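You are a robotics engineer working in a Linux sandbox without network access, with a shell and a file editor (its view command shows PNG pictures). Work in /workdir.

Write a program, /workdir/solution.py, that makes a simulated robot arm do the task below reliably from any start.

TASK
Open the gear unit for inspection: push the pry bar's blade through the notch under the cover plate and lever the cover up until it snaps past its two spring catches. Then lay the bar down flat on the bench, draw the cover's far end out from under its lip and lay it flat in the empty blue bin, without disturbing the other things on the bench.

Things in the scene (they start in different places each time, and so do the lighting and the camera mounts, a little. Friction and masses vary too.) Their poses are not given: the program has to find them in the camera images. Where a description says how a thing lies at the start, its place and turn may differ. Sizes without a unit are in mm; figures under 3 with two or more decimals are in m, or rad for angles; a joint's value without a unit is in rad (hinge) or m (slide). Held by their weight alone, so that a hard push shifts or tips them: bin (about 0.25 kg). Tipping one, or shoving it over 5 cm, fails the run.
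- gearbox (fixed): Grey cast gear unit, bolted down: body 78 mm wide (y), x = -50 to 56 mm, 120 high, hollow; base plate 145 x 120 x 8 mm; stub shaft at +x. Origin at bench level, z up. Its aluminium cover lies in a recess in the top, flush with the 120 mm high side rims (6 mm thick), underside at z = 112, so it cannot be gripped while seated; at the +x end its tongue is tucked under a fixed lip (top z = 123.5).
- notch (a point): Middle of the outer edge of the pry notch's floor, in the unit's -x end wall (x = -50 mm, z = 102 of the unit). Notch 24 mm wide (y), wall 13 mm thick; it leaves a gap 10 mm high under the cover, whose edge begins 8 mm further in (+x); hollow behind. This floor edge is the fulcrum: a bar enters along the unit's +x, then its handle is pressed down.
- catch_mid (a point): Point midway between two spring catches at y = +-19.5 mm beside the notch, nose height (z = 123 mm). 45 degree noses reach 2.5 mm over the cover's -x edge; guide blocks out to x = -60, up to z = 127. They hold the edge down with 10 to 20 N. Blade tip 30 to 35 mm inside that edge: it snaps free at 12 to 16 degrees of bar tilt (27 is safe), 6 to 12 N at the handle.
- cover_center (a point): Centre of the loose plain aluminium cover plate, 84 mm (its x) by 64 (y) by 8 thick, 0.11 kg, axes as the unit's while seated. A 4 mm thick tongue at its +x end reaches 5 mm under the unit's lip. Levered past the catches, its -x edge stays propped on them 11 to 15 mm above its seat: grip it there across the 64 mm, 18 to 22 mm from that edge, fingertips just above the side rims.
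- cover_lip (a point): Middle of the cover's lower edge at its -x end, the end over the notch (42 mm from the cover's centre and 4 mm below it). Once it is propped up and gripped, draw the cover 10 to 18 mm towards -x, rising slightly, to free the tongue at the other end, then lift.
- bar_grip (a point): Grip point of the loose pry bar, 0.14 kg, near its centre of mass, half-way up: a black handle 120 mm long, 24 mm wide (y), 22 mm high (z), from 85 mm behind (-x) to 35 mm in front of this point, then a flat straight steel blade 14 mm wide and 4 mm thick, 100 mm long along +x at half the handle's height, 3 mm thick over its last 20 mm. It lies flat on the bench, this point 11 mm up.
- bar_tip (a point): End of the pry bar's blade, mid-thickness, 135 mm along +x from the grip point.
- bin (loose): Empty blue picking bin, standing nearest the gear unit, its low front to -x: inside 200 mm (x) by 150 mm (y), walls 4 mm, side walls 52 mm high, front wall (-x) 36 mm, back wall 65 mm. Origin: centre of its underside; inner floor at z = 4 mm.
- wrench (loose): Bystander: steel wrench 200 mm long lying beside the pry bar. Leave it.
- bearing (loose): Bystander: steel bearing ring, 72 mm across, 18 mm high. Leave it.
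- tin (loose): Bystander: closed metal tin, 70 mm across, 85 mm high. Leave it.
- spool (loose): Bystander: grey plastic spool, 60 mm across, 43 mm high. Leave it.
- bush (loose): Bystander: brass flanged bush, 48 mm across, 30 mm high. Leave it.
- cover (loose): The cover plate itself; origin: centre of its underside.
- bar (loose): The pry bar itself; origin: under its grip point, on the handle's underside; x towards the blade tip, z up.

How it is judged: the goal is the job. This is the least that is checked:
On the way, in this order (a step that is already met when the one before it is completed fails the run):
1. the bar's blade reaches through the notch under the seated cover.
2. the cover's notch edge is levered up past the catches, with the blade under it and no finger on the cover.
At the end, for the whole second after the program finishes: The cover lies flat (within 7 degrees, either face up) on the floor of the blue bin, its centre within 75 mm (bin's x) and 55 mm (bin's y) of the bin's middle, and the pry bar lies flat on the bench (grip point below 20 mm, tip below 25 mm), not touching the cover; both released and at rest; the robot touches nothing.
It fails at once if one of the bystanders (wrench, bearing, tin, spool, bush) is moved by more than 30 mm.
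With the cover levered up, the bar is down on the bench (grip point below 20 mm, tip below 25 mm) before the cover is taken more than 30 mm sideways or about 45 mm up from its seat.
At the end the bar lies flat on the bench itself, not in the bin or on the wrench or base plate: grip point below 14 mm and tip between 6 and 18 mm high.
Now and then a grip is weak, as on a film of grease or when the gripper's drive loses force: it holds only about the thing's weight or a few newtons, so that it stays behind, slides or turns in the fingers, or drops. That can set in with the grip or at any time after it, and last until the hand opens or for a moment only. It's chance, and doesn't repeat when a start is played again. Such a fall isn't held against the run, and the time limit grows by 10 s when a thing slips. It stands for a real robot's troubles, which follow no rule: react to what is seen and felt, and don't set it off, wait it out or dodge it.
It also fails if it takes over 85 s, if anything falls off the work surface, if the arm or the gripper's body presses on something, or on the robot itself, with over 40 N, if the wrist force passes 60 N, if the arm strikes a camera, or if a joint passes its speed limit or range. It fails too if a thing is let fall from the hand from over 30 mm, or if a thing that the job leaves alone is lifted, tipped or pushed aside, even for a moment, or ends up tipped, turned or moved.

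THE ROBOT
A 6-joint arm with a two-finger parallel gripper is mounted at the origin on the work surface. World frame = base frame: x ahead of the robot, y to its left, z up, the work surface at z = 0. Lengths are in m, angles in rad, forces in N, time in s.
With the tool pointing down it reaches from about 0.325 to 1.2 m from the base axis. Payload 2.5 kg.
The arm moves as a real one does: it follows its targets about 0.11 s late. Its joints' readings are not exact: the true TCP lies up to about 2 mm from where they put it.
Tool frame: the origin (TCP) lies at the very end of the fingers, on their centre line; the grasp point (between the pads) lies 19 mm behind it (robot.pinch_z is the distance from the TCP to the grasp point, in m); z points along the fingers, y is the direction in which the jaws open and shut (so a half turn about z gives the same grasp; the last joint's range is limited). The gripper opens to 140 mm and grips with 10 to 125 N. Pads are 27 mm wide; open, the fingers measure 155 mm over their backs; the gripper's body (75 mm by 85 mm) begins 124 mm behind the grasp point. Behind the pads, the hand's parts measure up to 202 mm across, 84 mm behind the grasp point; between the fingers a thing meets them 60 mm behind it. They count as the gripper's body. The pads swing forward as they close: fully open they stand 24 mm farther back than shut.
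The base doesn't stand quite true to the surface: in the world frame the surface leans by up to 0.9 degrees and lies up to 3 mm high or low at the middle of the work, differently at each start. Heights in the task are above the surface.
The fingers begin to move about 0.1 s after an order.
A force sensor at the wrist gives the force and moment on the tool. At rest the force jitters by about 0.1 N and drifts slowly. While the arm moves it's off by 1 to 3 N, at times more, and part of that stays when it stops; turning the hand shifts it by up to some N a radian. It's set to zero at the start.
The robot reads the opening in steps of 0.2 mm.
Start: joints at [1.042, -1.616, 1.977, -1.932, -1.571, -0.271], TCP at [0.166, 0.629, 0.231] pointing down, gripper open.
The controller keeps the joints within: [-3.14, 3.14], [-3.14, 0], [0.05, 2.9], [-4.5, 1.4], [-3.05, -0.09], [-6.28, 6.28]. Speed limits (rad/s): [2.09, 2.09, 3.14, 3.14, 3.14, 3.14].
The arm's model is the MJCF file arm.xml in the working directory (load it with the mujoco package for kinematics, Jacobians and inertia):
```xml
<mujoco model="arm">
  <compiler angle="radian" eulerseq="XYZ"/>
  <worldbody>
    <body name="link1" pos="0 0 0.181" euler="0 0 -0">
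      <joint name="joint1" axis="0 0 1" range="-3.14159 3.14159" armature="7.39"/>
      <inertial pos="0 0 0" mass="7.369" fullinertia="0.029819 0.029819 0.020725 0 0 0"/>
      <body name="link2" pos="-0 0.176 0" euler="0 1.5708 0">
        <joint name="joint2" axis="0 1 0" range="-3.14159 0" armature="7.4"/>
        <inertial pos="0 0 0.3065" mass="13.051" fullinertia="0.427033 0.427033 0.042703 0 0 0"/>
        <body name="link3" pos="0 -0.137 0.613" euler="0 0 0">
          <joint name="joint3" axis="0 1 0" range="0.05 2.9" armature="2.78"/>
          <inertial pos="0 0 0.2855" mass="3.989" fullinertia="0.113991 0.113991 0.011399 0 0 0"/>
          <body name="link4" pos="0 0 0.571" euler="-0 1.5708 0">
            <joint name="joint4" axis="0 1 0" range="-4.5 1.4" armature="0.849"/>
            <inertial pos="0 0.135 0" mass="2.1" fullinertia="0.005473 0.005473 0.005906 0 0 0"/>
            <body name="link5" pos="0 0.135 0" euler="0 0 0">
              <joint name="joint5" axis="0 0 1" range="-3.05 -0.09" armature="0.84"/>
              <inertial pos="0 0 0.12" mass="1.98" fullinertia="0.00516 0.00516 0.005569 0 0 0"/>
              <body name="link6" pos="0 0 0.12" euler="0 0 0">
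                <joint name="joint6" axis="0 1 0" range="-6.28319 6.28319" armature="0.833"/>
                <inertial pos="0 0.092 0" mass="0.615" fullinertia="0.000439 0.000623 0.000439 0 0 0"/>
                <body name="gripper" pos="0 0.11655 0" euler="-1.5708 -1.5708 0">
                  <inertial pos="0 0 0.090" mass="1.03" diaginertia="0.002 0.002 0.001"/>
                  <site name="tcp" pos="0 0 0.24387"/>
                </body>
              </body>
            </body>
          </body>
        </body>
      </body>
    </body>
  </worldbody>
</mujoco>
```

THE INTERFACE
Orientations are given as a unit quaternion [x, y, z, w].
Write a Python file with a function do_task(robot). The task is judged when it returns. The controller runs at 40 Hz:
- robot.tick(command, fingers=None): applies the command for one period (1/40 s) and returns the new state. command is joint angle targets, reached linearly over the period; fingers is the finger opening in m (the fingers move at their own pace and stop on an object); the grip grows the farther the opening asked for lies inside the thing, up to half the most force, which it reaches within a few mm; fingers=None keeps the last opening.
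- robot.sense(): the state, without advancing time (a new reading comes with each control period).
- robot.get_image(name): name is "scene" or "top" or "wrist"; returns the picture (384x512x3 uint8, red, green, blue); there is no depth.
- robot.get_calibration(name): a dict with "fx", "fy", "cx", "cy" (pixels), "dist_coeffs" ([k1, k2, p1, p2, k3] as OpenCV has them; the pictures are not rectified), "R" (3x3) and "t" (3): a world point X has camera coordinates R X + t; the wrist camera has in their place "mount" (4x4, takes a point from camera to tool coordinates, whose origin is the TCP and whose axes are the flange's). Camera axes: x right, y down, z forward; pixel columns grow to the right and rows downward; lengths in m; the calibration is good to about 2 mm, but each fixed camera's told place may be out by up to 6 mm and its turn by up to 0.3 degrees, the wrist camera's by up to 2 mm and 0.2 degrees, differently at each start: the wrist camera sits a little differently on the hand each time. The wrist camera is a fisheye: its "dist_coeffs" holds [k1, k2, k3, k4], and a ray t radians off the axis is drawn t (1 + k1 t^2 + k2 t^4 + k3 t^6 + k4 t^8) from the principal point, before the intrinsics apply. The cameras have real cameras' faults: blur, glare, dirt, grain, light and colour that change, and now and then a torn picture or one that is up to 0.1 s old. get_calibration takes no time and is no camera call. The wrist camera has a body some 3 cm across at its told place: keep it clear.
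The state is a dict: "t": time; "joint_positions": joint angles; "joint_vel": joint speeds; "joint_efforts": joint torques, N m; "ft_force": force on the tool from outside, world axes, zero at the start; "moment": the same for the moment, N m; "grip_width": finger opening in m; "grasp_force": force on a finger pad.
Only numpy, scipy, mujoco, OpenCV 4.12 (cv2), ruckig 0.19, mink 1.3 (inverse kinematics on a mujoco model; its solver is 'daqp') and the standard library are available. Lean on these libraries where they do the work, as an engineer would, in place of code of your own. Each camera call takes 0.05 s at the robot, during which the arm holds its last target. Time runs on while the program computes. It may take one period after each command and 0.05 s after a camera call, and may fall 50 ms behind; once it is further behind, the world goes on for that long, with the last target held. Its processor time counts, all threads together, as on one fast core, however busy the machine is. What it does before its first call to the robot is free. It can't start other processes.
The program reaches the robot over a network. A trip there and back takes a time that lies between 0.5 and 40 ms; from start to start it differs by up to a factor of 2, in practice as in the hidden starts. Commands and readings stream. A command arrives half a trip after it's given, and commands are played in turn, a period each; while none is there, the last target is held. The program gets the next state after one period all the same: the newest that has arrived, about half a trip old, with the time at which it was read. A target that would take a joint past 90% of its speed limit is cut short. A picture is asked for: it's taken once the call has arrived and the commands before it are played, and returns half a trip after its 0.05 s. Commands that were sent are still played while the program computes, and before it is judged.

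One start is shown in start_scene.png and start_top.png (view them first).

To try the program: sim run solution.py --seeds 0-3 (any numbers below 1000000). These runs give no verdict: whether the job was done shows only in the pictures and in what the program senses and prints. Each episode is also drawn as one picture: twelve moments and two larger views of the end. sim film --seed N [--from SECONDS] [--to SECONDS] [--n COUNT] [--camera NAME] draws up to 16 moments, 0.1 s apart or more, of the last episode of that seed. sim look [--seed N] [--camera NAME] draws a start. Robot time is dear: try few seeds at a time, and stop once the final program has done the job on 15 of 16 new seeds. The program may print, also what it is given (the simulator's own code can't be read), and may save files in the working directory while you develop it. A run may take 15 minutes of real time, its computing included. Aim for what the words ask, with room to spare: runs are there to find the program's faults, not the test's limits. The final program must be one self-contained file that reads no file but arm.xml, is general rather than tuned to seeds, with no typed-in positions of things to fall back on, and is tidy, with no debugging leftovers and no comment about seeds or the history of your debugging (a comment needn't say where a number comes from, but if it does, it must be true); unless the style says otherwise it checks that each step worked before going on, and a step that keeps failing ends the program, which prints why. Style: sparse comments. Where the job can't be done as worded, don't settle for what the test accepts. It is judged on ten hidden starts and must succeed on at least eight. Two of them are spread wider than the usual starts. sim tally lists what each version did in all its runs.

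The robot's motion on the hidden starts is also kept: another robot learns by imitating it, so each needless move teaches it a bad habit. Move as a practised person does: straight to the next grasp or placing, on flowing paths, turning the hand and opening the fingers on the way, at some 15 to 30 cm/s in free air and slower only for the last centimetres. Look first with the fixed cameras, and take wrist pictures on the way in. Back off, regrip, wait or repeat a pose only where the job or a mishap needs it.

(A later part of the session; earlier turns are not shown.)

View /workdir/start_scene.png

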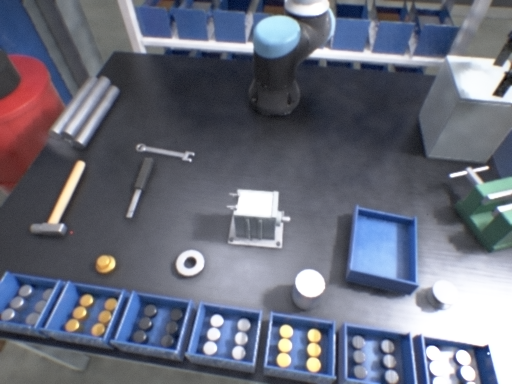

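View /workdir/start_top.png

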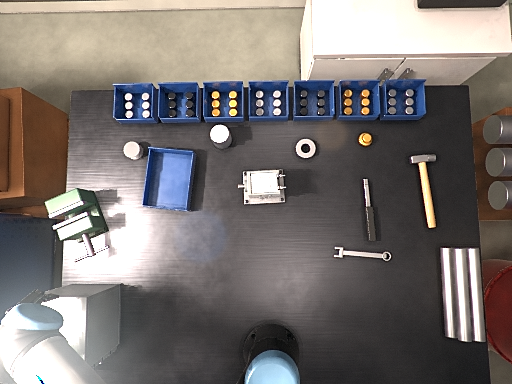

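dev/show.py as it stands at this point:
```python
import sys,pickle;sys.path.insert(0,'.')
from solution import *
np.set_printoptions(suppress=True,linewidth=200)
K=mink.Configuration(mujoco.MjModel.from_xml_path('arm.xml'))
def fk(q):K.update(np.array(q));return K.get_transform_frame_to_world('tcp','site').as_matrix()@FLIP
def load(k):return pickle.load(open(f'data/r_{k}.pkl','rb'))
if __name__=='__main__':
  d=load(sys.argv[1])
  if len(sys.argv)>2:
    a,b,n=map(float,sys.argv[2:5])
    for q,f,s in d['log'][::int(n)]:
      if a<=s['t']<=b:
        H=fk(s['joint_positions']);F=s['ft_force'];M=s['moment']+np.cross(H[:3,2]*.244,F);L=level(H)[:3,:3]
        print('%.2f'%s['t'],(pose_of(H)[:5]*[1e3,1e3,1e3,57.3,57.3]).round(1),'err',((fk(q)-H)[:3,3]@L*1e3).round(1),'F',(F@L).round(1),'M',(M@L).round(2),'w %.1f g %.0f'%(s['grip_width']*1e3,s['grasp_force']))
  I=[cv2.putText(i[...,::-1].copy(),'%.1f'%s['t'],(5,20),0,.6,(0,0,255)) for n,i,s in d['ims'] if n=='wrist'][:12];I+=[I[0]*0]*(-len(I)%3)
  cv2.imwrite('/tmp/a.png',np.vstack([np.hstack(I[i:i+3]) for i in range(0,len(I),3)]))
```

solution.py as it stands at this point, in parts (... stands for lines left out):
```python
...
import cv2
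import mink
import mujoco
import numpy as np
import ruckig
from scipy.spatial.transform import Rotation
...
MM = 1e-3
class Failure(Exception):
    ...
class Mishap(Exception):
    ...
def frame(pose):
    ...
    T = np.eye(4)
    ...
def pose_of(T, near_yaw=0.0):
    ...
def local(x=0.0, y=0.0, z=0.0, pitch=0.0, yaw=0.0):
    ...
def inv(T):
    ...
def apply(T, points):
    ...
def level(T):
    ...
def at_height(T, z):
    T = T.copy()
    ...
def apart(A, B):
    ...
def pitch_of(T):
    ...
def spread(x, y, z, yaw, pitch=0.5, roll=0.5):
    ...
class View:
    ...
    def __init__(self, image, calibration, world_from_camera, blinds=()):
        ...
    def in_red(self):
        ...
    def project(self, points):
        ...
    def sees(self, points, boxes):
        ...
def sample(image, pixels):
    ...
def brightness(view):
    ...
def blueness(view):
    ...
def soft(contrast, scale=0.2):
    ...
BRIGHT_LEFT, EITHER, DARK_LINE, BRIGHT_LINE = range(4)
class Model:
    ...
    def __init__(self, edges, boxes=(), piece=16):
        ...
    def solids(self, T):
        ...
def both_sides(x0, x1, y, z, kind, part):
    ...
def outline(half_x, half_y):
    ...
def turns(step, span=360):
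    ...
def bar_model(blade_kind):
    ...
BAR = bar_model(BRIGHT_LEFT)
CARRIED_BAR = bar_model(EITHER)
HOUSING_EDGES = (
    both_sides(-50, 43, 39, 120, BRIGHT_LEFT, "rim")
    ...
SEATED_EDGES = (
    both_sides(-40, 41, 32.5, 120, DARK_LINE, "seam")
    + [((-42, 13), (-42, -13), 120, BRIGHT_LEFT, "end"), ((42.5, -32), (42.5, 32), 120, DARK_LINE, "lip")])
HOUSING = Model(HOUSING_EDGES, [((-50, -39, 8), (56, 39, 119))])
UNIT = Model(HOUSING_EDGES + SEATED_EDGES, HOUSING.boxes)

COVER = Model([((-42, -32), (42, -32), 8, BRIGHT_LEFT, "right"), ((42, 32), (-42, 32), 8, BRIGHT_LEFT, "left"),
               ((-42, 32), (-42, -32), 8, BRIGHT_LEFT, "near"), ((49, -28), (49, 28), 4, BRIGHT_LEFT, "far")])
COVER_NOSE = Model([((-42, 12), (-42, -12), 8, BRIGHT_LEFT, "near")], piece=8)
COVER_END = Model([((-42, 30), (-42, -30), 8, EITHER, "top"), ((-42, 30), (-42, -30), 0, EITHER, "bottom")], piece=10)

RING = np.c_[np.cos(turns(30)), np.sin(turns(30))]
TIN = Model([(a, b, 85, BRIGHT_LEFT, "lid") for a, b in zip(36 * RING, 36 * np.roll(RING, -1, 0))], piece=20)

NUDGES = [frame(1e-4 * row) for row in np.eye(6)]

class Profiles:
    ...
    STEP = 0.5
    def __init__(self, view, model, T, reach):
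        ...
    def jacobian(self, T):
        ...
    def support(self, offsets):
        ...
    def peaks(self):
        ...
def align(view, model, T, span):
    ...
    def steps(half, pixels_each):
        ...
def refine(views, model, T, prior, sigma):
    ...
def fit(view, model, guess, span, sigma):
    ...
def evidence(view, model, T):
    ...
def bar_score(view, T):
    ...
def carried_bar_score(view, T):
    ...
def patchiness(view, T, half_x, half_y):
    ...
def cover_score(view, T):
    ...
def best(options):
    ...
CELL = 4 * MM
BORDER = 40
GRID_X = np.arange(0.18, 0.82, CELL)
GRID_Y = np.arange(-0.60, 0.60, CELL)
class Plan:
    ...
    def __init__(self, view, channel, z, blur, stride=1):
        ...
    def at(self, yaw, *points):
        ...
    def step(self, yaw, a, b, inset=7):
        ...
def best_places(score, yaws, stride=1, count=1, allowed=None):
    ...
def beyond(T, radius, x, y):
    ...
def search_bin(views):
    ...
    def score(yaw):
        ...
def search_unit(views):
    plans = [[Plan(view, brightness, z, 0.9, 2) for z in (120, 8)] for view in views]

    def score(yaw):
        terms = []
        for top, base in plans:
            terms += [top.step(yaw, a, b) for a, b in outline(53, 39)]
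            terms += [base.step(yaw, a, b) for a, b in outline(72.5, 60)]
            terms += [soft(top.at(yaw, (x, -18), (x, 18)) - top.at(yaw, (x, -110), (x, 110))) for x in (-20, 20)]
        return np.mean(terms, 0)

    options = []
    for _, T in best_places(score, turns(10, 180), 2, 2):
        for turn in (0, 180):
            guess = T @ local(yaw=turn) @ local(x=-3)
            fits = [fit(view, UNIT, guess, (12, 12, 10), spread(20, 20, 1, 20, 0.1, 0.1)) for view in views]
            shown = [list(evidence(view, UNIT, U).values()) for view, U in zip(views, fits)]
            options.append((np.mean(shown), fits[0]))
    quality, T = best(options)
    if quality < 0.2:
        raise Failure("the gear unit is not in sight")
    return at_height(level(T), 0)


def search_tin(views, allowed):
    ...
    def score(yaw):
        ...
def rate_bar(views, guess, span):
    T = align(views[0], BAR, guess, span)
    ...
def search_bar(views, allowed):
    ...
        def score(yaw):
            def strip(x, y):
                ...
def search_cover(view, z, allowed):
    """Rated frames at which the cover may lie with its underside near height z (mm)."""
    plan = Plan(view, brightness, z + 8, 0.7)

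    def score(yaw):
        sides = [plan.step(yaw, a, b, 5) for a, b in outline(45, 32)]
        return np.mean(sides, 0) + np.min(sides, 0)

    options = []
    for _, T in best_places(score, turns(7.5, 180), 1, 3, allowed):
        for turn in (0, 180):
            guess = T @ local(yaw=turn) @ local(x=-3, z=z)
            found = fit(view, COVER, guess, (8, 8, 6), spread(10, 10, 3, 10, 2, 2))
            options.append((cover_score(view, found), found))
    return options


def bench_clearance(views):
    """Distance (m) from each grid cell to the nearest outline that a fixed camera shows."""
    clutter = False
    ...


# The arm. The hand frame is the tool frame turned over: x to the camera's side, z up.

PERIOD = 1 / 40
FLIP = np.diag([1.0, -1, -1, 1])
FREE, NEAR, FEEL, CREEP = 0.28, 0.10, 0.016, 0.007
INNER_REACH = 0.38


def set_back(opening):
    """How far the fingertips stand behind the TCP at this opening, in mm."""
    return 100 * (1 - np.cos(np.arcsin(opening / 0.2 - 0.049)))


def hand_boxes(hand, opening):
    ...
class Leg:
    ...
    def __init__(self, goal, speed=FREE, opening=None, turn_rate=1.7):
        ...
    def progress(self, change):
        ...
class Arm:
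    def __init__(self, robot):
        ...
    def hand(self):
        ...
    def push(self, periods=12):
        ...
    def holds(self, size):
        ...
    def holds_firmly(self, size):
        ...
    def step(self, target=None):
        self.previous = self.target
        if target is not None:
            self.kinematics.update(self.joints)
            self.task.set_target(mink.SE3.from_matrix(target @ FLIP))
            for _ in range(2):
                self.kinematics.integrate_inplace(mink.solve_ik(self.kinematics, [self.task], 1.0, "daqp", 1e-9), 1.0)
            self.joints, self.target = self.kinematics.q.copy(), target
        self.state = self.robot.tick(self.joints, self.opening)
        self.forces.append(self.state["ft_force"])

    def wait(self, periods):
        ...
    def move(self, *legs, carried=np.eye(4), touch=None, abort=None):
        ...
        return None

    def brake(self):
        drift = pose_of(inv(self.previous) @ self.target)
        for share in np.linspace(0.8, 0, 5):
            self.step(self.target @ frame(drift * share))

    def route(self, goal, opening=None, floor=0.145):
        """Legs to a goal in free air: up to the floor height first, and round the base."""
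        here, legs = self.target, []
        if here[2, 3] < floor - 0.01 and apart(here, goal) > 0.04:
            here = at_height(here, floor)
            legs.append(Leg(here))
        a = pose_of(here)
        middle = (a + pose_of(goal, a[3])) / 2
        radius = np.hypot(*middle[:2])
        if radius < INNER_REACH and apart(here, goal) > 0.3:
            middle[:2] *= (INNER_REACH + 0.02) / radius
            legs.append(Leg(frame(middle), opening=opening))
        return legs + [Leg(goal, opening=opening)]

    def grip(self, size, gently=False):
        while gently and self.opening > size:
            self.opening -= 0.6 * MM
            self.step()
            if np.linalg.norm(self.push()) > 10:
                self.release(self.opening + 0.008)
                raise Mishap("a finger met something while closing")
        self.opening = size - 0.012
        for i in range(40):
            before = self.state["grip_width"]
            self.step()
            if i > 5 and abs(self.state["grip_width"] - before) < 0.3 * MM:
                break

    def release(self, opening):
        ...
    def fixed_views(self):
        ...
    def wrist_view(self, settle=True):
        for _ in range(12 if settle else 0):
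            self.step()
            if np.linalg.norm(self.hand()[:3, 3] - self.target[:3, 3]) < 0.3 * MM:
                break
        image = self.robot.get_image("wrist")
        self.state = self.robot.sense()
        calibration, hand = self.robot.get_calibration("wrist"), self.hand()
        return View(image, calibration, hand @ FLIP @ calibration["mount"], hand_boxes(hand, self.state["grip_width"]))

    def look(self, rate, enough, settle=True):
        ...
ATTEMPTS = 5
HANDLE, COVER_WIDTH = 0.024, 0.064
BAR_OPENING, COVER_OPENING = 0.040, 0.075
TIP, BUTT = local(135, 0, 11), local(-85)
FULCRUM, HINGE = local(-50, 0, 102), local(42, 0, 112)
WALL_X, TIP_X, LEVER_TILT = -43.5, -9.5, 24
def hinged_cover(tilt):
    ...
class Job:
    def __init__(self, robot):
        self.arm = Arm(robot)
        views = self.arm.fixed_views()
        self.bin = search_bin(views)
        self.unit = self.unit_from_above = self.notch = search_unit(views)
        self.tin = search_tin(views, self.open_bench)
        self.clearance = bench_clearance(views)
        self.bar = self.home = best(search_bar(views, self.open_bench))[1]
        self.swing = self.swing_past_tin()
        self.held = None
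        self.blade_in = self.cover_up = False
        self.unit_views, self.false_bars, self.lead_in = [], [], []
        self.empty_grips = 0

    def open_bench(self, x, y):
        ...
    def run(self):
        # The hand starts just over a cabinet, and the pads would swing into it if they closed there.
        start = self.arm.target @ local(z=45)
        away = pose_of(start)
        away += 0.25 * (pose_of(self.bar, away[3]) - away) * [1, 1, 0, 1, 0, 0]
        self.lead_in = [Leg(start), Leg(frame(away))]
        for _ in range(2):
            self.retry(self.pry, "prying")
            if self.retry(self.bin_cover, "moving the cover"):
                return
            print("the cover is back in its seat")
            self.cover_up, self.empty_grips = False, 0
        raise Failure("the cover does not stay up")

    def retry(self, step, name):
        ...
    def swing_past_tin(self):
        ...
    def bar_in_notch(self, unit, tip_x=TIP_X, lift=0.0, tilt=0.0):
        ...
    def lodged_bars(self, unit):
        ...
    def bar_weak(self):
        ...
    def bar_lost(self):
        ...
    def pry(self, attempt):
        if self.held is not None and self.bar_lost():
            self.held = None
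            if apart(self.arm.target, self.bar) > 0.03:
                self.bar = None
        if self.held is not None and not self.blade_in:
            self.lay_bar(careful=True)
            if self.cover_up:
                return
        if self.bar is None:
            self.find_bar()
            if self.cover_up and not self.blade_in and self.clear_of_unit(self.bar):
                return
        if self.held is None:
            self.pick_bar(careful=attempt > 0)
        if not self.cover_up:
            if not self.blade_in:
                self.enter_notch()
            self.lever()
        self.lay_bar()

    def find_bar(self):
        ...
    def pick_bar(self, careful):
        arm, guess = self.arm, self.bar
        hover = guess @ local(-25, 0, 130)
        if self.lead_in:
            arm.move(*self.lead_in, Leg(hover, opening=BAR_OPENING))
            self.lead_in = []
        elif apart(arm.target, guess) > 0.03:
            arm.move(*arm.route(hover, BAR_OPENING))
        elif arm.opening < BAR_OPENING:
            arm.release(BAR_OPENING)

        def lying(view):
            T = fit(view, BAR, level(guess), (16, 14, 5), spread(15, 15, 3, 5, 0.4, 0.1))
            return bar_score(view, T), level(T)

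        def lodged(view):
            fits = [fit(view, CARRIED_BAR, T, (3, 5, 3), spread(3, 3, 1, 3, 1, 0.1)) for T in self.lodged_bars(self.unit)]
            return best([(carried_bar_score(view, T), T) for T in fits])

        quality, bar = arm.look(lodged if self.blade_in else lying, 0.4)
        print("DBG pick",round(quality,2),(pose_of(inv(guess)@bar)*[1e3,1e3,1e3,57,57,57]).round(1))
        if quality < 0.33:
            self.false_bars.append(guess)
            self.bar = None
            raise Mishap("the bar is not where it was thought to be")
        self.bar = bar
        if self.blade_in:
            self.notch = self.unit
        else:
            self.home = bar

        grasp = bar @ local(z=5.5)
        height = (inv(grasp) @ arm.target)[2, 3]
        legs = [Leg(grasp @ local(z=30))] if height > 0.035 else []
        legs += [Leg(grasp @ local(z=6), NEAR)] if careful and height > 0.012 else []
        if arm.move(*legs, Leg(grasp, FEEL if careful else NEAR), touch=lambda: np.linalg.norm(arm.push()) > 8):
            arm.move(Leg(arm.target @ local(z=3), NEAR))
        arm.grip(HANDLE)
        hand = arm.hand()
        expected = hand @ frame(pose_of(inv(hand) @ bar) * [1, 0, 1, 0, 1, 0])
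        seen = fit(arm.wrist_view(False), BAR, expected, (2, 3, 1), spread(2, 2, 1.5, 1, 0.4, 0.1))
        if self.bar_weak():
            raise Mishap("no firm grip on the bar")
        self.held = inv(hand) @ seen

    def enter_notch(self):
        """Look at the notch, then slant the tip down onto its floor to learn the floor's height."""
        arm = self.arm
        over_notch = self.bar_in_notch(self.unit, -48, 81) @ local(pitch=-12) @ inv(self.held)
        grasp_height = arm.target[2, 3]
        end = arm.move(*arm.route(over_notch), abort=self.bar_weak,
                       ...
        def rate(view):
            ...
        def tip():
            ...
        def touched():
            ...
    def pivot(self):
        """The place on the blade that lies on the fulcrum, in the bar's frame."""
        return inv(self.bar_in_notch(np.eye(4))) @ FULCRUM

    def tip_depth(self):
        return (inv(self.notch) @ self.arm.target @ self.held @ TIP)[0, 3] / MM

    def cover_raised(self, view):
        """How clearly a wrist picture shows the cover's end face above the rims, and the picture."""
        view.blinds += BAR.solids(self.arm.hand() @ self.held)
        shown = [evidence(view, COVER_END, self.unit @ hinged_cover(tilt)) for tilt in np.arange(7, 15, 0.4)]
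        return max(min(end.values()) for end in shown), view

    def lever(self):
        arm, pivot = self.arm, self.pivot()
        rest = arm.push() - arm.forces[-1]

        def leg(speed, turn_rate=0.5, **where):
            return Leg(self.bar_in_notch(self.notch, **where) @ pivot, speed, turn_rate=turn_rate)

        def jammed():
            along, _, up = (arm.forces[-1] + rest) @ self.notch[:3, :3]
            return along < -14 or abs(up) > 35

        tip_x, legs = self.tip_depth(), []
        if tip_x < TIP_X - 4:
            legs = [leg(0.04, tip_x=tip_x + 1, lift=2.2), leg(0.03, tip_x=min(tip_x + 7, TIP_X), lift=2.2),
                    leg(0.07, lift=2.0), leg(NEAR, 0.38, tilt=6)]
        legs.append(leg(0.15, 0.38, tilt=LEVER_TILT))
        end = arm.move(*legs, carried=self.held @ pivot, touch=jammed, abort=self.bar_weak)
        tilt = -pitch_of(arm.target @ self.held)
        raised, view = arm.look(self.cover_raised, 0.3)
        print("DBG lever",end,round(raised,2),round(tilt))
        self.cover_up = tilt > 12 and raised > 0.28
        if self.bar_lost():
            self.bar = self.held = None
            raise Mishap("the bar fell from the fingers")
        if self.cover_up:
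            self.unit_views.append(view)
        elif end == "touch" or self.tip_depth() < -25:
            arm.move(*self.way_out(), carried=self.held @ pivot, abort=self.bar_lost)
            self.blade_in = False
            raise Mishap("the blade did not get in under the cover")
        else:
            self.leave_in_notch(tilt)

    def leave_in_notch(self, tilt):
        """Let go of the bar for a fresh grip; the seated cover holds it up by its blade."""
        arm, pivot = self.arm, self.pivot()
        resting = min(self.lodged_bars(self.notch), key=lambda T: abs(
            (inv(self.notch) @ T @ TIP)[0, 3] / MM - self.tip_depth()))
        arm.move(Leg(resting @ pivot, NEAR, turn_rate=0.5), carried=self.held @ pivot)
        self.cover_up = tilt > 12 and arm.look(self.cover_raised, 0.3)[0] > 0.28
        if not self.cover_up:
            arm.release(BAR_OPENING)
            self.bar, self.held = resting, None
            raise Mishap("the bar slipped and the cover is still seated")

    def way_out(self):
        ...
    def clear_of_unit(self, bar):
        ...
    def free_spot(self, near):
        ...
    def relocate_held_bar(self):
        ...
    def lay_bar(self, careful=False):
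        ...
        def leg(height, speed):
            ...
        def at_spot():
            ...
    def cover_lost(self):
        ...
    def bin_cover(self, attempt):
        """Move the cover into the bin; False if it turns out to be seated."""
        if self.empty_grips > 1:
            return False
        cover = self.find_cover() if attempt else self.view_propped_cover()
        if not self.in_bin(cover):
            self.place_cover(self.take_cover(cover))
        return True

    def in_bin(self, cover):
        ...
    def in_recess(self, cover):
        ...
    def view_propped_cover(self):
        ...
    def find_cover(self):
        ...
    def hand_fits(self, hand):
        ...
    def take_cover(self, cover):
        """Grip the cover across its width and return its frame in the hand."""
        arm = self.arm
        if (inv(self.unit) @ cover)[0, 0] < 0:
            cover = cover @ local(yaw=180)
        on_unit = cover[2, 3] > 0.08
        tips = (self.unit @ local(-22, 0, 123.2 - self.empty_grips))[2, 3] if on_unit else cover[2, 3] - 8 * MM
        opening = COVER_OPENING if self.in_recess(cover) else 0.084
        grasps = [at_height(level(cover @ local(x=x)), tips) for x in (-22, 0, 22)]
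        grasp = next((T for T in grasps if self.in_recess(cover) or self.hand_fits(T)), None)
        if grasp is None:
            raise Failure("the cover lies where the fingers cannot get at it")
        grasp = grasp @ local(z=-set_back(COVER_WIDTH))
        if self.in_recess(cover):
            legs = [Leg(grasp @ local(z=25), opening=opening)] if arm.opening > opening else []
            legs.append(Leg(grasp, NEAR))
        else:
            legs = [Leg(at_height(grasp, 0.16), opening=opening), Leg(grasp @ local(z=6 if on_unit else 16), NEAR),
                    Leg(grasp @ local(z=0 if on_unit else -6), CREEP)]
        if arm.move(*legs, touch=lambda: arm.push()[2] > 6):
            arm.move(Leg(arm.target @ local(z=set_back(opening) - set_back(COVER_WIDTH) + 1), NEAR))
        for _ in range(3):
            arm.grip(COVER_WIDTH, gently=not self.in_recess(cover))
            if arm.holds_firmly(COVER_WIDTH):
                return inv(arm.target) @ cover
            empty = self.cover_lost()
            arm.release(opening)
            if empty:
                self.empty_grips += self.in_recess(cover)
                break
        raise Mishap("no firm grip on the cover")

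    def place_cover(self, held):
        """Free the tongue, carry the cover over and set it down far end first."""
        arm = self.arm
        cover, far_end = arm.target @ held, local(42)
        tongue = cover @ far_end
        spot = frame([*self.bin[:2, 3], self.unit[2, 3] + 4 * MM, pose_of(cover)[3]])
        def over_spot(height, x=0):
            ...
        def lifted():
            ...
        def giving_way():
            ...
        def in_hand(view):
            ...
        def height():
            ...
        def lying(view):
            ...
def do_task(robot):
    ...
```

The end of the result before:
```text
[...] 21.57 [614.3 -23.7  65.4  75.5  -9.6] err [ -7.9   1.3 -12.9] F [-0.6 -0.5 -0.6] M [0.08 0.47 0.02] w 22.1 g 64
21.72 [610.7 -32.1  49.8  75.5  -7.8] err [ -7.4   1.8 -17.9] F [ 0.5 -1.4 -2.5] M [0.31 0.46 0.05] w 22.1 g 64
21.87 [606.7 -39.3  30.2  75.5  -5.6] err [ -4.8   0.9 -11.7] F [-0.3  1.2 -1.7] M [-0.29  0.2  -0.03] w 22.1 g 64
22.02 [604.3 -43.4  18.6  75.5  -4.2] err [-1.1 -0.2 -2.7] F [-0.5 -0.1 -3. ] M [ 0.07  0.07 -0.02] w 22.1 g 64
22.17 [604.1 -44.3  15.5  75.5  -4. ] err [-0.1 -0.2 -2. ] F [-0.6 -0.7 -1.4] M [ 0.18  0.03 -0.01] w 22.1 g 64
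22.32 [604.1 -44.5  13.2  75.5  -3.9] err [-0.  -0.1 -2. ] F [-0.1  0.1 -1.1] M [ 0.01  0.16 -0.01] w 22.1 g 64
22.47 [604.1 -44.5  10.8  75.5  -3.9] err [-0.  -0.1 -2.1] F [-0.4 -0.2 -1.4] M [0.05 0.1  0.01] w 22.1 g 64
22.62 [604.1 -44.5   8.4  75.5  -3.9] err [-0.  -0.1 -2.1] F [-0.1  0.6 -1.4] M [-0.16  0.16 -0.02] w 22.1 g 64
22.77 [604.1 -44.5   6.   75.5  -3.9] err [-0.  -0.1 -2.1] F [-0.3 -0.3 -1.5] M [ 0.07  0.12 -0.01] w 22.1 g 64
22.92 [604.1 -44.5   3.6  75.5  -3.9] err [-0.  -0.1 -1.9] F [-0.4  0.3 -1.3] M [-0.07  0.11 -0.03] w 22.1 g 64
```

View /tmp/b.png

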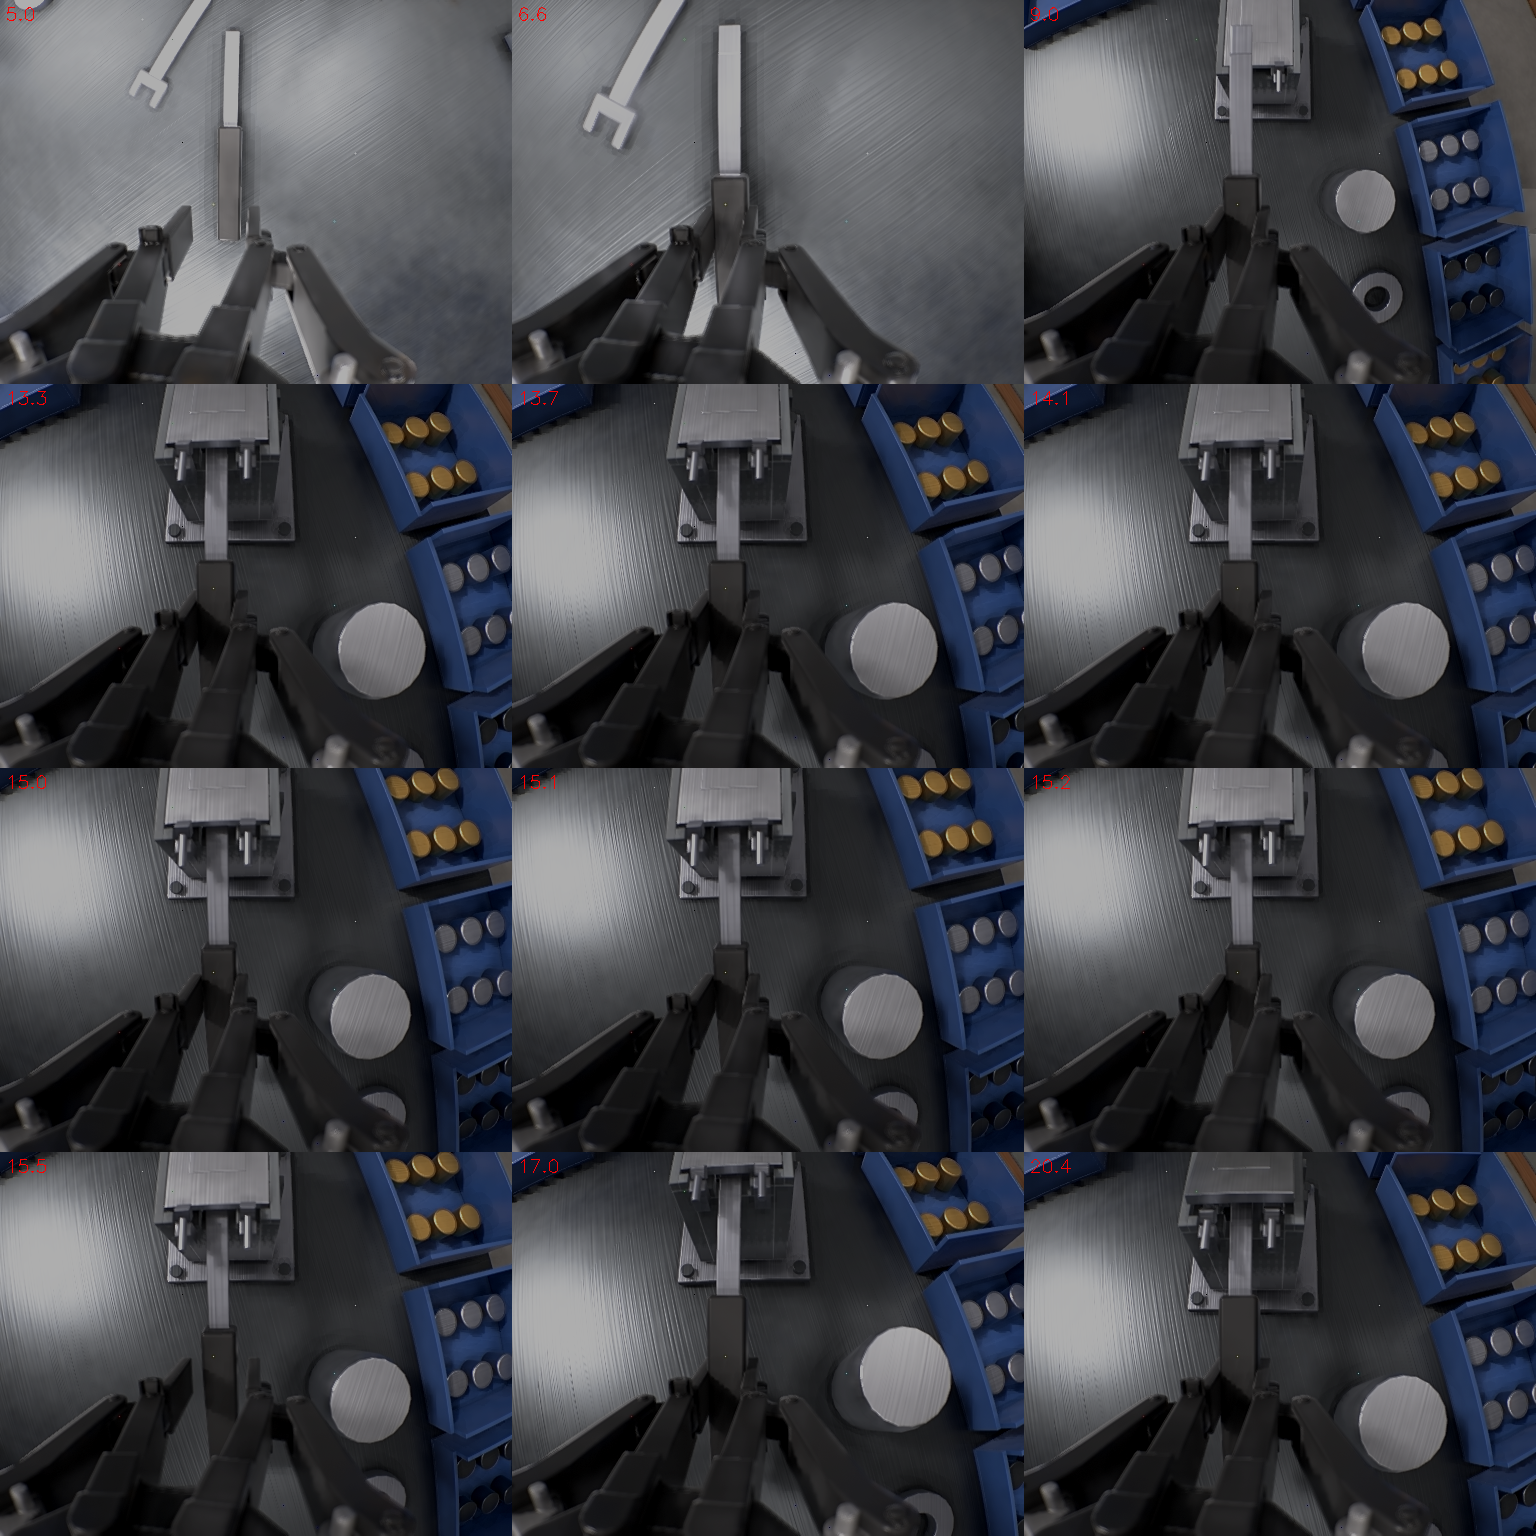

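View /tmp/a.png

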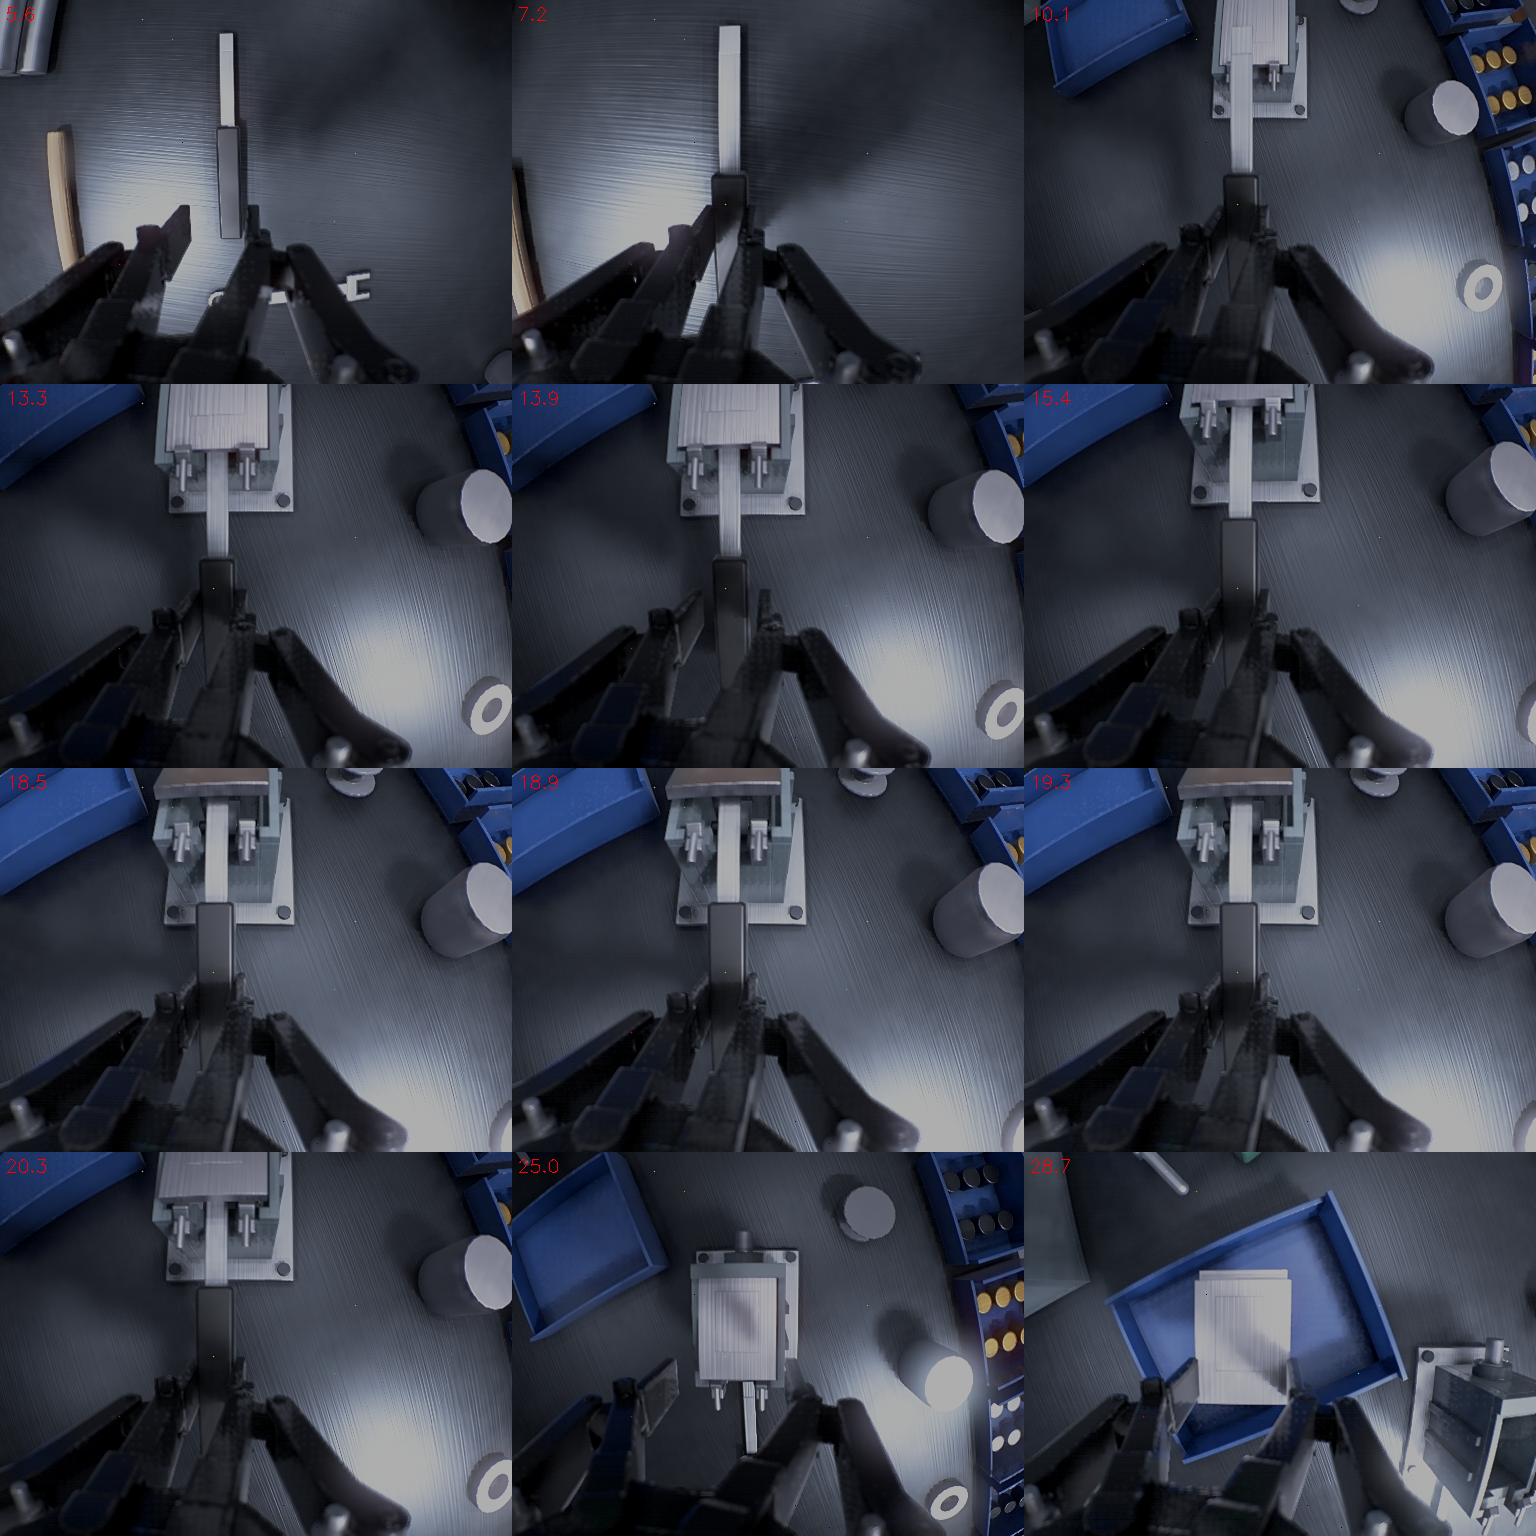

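```bash
cd /workdir; cat > dev/t5.py <<'E'
import sys,glob;sys.path.insert(0,'dev')
from show import *
END=Model([((-42,s*a),(-42,s*b),z,EITHER,p) for z,p in((8,'top'),(0,'bottom')) for s in(1,-1) for a,b in((8,14.5),(25,31.5))])
for f in sorted(glob.glob('data/r_*.pkl')):
    k=f[7:11];d=load(k);V=[]
    for j,n in enumerate(('top','scene')):
        c=d['cal'][n];T=np.eye(4);T[:3,:3]=c['R'];T[:3,3]=c['t'];V.append(View(np.median([i for _,i,s in d['ims'][3*j:3*j+3]],0),c,inv(T)))
    U=search_unit(V);first=True;out=[]
    for n,i,s in d['ims']:
        if n!='wrist':continue
        H=fk(s['joint_positions']);p=pose_of(inv(U)@H)
        if not(-.2<p[0]<-.11 and abs(p[1])<.06 and p[4]<-.1):continue
        v=View(i,d['cal']['wrist'],H@FLIP@d['cal']['wrist']['mount'],hand_boxes(H,s['grip_width']))
        if first:v.blinds+=BAR.solids(H@local(z=-5.5));U=fit(v,UNIT,U,(14,14,4),spread(15,15,3,5));first=False;continue
        v.blinds+=BAR.solids(H@local(z=-5.5))
        def sc(r):
            o=[(np.mean(list(e.values())),t,e) for t in r for e in [evidence(v,END,U@hinged_cover(t))]];return best(o)
        a,b=sc(np.arange(-.8,1.7,.4)),sc(np.arange(7,20,.4))
        out.append('t%.1f tilt%.0f seated %.2f raised %.2f@%.0f'%(s['t'],-np.degrees(p[4]),a[0],b[0],b[1]))
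    print(k,*out,sep='\n     ' if len(out)>1 else ' ')
E
python dev/t5.py
```

```text
0017 t17.1 tilt24 seated 0.52 raised 0.69@10
00d8 t13.6 tilt24 seated 0.50 raised 0.73@8
03cc t12.9 tilt24 seated 0.27 raised 0.52@11
07cf t14.0 tilt22 seated 0.46 raised 0.75@9
26e0 t16.6 tilt24 seated 0.54 raised 0.79@9
27c2
     t13.3 tilt8 seated 0.69 raised 0.47@7
     t13.9 tilt9 seated 0.60 raised 0.47@7
     t15.4 tilt19 seated 0.63 raised 0.47@8
     t18.5 tilt24 seated 0.59 raised 0.51@17
     t18.9 tilt24 seated 0.59 raised 0.50@17
     t19.3 tilt24 seated 0.59 raised 0.50@17
     t20.3 tilt11 seated 0.52 raised 0.77@9
396b t17.0 tilt24 seated 0.55 raised 0.81@10
4141
     t13.9 tilt22 seated 0.57 raised 0.72@9
     t21.8 tilt24 seated 0.56 raised 0.77@8
430d
     t17.4 tilt12 seated 0.51 raised 0.22@7
     t21.5 tilt24 seated 0.30 raised 0.54@9
5707 t13.7 tilt24 seated 0.52 raised 0.79@9
5aa7 t13.4 tilt24 seated 0.38 raised 0.68@9
6bf5 t15.9 tilt24 seated 0.52 raised 0.69@9
899e t13.6 tilt24 seated 0.39 raised 0.73@9
952d t13.6 tilt24 seated 0.41 raised 0.76@9
a945 t13.2 tilt24 seated 0.56 raised 0.70@9
c5a9
     t13.3 tilt24 seated 0.63 raised 0.47@8
     t13.7 tilt24 seated 0.63 raised 0.47@8
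     t14.1 tilt24 seated 0.63 raised 0.47@8
     t15.0 tilt11 seated 0.73 raised 0.49@7
     t15.1 tilt11 seated 0.74 raised 0.49@7
     t15.2 tilt11 seated 0.73 raised 0.48@7
     t15.5 tilt11 seated 0.68 raised 0.48@8
     t17.0 tilt25 seated 0.65 raised 0.48@8
     t20.4 tilt24 seated 0.49 raised 0.77@11
```

```bash
cd /workdir; python - <<'E'
s=open('solution.py').read()
def rep(a,b):
    global s
    assert s.count(a)==1,a
    s=s.replace(a,b)
a=s.index("COVER_END = ");b=s.index("\nRING =")
s=s[:a]+'''COVER_END = Model([((-42, side * y), (-42, side * (y + 6.5)), z, EITHER, part)
                   for z, part in ((8, "top"), (0, "bottom")) for side in (-1, 1) for y in (8, 25)])
'''+s[b:]
a=s.index("    def cover_raised");b=s.index("    def lever(self)")
s=s[:a]+'''    def cover_raised(self, view):
        """How much better a wrist picture fits a raised cover than a seated one, and the picture."""
        view.blinds += BAR.solids(self.arm.hand() @ self.held)

        def match(tilts):
            return max(np.mean(list(evidence(view, COVER_END, self.unit @ hinged_cover(t)).values())) for t in tilts)

        return match(np.arange(7, 16, 0.5)) - match(np.arange(-1, 2, 0.5)), view

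'''+s[b:]
rep("raised, view = arm.look(self.cover_raised, 0.3)","raised, view = arm.look(self.cover_raised, 0.03)")
rep("tilt > 12 and raised > 0.28","tilt > 12 and raised > 0")
rep("arm.look(self.cover_raised, 0.3)[0] > 0.28","arm.look(self.cover_raised, 0)[0] > 0")
rep('''            fits = [fit(view, CARRIED_BAR, T, (3, 5, 3), spread(3, 3, 1, 3, 1, 0.1)) for T in self.lodged_bars(self.unit)]
            return best([(carried_bar_score(view, T), T) for T in fits])
''','''            options = []
            for place in self.lodged_bars(self.unit):
                T = fit(view, CARRIED_BAR, place, (3, 5, 3), spread(3, 3, 0.5, 3, 0.3, 0.1))
                shown = evidence(view, CARRIED_BAR, T)
                options.append(((2 * shown["neck"] + shown["blade"] + shown["handle"]) / 4, T))
            return best(options)
''')
rep('''        while gently and self.opening > size:
            self.opening -= 0.6 * MM
            self.step()
            if np.linalg.norm(self.push()) > 10:
''','''        rest = self.forces[-1]
        while gently and self.opening > size:
            self.opening -= 0.6 * MM
            self.step()
            if np.linalg.norm(self.forces[-1] - rest) > 12:
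''')
rep("set_back(COVER_WIDTH) + 1), NEAR))\n","set_back(COVER_WIDTH) + 1.2), NEAR))\n            arm.wait(4)\n")
rep('''            if np.linalg.norm(self.hand()[:3, 3] - self.target[:3, 3]) < 0.3 * MM:
''','''            if np.abs(self.state["joint_vel"]).max() < 0.012:
''')
a=s.index("    def route(");b=s.index("    def grip(")
s=s[:a]+'''    def route(self, goal, opening=None, start=None):
        """Legs to a goal in free air: first up above the things on the bench, then round the base."""
        here, legs = self.target if start is None else start, []
        if here[2, 3] < TRAVEL_HEIGHT - 0.01 and apart(here, goal) > 0.04:
            here = at_height(here, TRAVEL_HEIGHT)
            legs.append(Leg(here))
        a = pose_of(here)
        way = pose_of(goal, a[3]) - a
        share = -a[:2] @ way[:2] / (way[:2] @ way[:2] + 1e-9)
        closest = a + share * way
        radius = np.hypot(*closest[:2])
        if 0.15 < share < 0.85 and radius < INNER_REACH - 0.02:
            closest[:2] *= INNER_REACH / radius
            legs.append(Leg(frame(closest), opening=opening))
        return legs + [Leg(goal, opening=opening)]

'''+s[b:]
rep("INNER_REACH = 0.38\n","INNER_REACH, TRAVEL_HEIGHT = 0.38, 0.145\n")
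a=s.index("        # The hand starts just over");b=s.index("        for _ in range(2):\n            self.retry")
s=s[:a]+s[b:]
rep("self.unit_views, self.false_bars, self.lead_in = [], [], []","self.unit_views, self.false_bars = [], []")
a=s.index("        hover = guess @ local(-25");b=s.index("        elif arm.opening < BAR_OPENING")
s=s[:a]+'''        hover = guess @ local(-25, 0, 130)
        from_afar = apart(arm.target, guess) > 0.03
        if arm.opening is None:
            # The hand starts just over a cabinet, and the pads would swing into it if they closed there.
            up = arm.target @ local(z=45)
            away = pose_of(up)
            away = frame(away + 0.25 * (pose_of(hover, away[3]) - away) * [1, 1, 0, 1, 0, 0])
            arm.move(Leg(up), Leg(away), *arm.route(hover, BAR_OPENING, away))
        elif from_afar:
            arm.move(*arm.route(hover, BAR_OPENING))
'''+s[b:]
rep('''lying, 0.4)
        print("DBG pick''','''lying, 0.45)
        print("DBG pick''')
rep('''        if quality < 0.33:
            self.false_bars.append(guess)
''','''        if quality < 0.38:
            if from_afar:
                self.false_bars.append(guess)
''')
s=''.join(l for l in s.splitlines(True) if 'DBG slid' not in l)
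open('solution.py','w').write(s)
E
cat > dev/faults.json <<'E'
{"c5a9":["lever",1.0,"grease",99,0.04],"00d8":["place_cover",1.45,"drop",0.5],"27c2":["lever",1.1,"weak",99,0.1],"4141":["lay_bar",0.3,"drop",0.5],"952d":["enter_notch",2.9,"grease",99,0.1],"a945":["place_cover",0.8,"weak",99,0.15]}
E
sim run dev/rec.py --seeds 10-15 | grep -v -e printed
```

```text
seed 10: ran (31.36 s, 0.32 s of it while the program computed)
  peaks (forces smoothed over 0.04 s; joint_speed as a share of its limit): {'wrist_N': 13.24, 'joint_speed': 0.43}
    key c5a9
    DBG pick 0.74 [ 5.   3.4 -1.5 -1.7  0.   0. ]
    6.8 s, prying: the grip on the bar gave way
    DBG pick 0.71 [-1.   0.9  1.3 -0.2  0.   0. ]
    DBG look 0.7 0.7
    DBG touch touch [-42.4  -0.1 103.5] -0.8 3.1
    INJECT ['lever', 1.0, 'grease', 99, 0.04] 12.97
    DBG lever None -0.18 24
    16.0 s, prying: the bar slipped and the cover is still seated
    DBG pick 0.78 [-0.2  0.6 -4.2 -0.2 -1.7  0. ]
    DBG lever None 0.27 24
    DBG lay touch 10.1 0.022
    DBG inhand 0.83713144
    DBG place touch 3.4
    DBG lying 0.81 [ 1.6  0.7  8.6 -0.4 -0.5  1.1]
    done: the cover lies in the bin and the bar on the bench
seed 11: stopped at 22.10 s: the force at the wrist passed 60 N (22.1 s, 0.31 s of it while the program computed)
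  peaks (forces smoothed over 0.04 s; joint_speed as a share of its limit): {'wrist_N': 61.19, 'joint_speed': 0.37}
    key a945
    DBG pick 0.72 [ 1.2 -8.4  1.4 -0.3  0.   0. ]
    DBG look 0.62 0.62
    DBG touch touch [-42.5  -0.  103.6] -1.0 3.0
    DBG lever None 0.2 24
    DBG lay touch 1.0 0.03
    INJECT ['place_cover', 0.8, 'weak', 99, 0.15] 19.57
    21.3 s, moving the cover: the cover slipped or stuck
    DBG patch 0.23674577713012734
seed 12: ran (49.45 s, 0.86 s of it while the program computed)
  peaks (forces smoothed over 0.04 s; joint_speed as a share of its limit): {'wrist_N': 23.43, 'joint_speed': 0.51}
    key 00d8
    DBG pick 0.77 [0.  5.7 2.4 0.4 0.  0. ]
    DBG look 0.63 0.63
    DBG touch touch [-41.4  -0.1 102.5] -1.0 3.2
    DBG lever None 0.2 24
    DBG lay touch -2.3 0.086
    INJECT ['place_cover', 1.45, 'drop', 0.5] 21.36
    22.4 s, moving the cover: the cover slipped or stuck
    DBG patch 0.6660158252716069
    DBG cover 0.0 [-53.9  38.  118.2  58.5  -0.7  -0.3]
    DBG patch 1.207584085464477
    DBG cover 0.89 [124.9  67.7   6.  -14.6  -0.5   2. ]
    33.1 s, moving the cover: the cover slipped or stuck
    DBG patch 0.7654664993286135
    DBG cover -0.03 [-53.9  38.  118.2  58.5  -0.7  -0.3]
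    DBG patch 1.2240222549438475
    DBG cover 0.89 [137.7  90.5   5.5   6.1  -0.8   2.2]
    DBG inhand 0.8435998
    DBG place touch 2.9
    DBG lying 0.88 [ 2.2 -0.3  2.1  0.9 -0.5  0.4]
    done: the cover lies in the bin and the bar on the bench
seed 13: ran (36.09 s, 0.53 s of it while the program computed)
  peaks (forces smoothed over 0.04 s; joint_speed as a share of its limit): {'wrist_N': 13.21, 'joint_speed': 0.62}
    key 952d
    DBG pick 0.72 [ 2.4  4.  -1.6  0.3  0.   0. ]
    DBG look 0.51 0.51
    INJECT ['enter_notch', 2.9, 'grease', 99, 0.1] 9.89
    DBG touch None [-36.1   0.1  97.1] -0.1 -0.1
    12.4 s, prying: the tip did not find the notch floor
    DBG lay touch -5.3 0.06
    DBG pick 0.62 [-0.9 -0.1  3.  -0.   0.   0. ]
    DBG look 0.5 0.5
    DBG touch touch [-45.8  -0.1 106.9] -1.0 2.8
    DBG lever None 0.28 24
    DBG lay touch 0.8 0.032
    DBG inhand 0.51384926
    DBG place touch 0.2
    DBG lying 0.86 [ 1.8 -2.   4.9 -0.2  0.1  0.4]
    done: the cover lies in the bin and the bar on the bench
seed 14: ran (35.18 s, 0.56 s of it while the program computed)
  peaks (forces smoothed over 0.04 s; joint_speed as a share of its limit): {'wrist_N': 11.93, 'joint_speed': 0.41}
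    key 4141
    DBG pick 0.74 [-0.   5.1  1.7  0.3  0.   0. ]
    DBG look 0.69 0.69
    DBG touch touch [-44.4   0.3 105.4] -0.5 2.9
    DBG lever None 0.14 22
    INJECT ['lay_bar', 0.3, 'drop', 0.5] 14.26
    DBG lay abort 70.8 0.058
    15.1 s, prying: the bar fell from the fingers
    DBG find 0.73 0.73 True [672. -55.  39.  83. -24.  10.]
    DBG pick 0.79 [-8.6  0.1  6.  -0.7  1.  -0.5]
    DBG lay touch 2.0 0.058
    DBG inhand 0.7418973
    DBG place touch -4.1
    DBG lying 0.78 [ 1.4 -1.1  1.1  0.  -0.2  0. ]
    done: the cover lies in the bin and the bar on the bench
seed 15: ran (23.56 s, 0.49 s of it while the program computed)
  peaks (forces smoothed over 0.04 s; joint_speed as a share of its limit): {'wrist_N': 10.66, 'joint_speed': 0.51}
    key 27c2
    DBG pick 0.81 [ 4.2  4.5 -2.7  0.7  0.   0. ]
    7.5 s, prying: the grip on the bar gave way
    DBG pick 0.68 [-0.4  1.8 -0.9 -0.4  0.   0. ]
    8.7 s, prying: the grip on the bar gave way
    DBG pick 0.68 [-0.1  1.8  0.1 -0.4  0.   0. ]
    DBG look 0.67 0.67
    DBG touch touch [-45.3  -0.  106.4] -0.7 2.8
    INJECT ['lever', 1.1, 'weak', 99, 0.1] 15.39
    DBG lever abort -0.23 8
    16.7 s, prying: the bar slipped and the cover is still seated
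    DBG pick 0.75 [-1.1 -1.4 -6.1  1.1 -1.4 -0. ]
    DBG lever None -0.1 24
    20.8 s, prying: the bar slipped and the cover is still seated
    DBG pick 0.72 [-5.4 -1.3 -8.1  1.  -4.3 -0.1]
    22.2 s, prying: no firm grip on the bar
    stopped: prying went wrong 5 times
seed 10 drawn, picture: /workdir/pics/film_67_10.png
seed 11 drawn, picture: /workdir/pics/film_67_11.png
seed 12 drawn, picture: /workdir/pics/film_67_12.png
seed 13 drawn, picture: /workdir/pics/film_67_13.png
seed 14 drawn, picture: /workdir/pics/film_67_14.png
seed 15 drawn, picture: /workdir/pics/film_67_15.png
6 run
```

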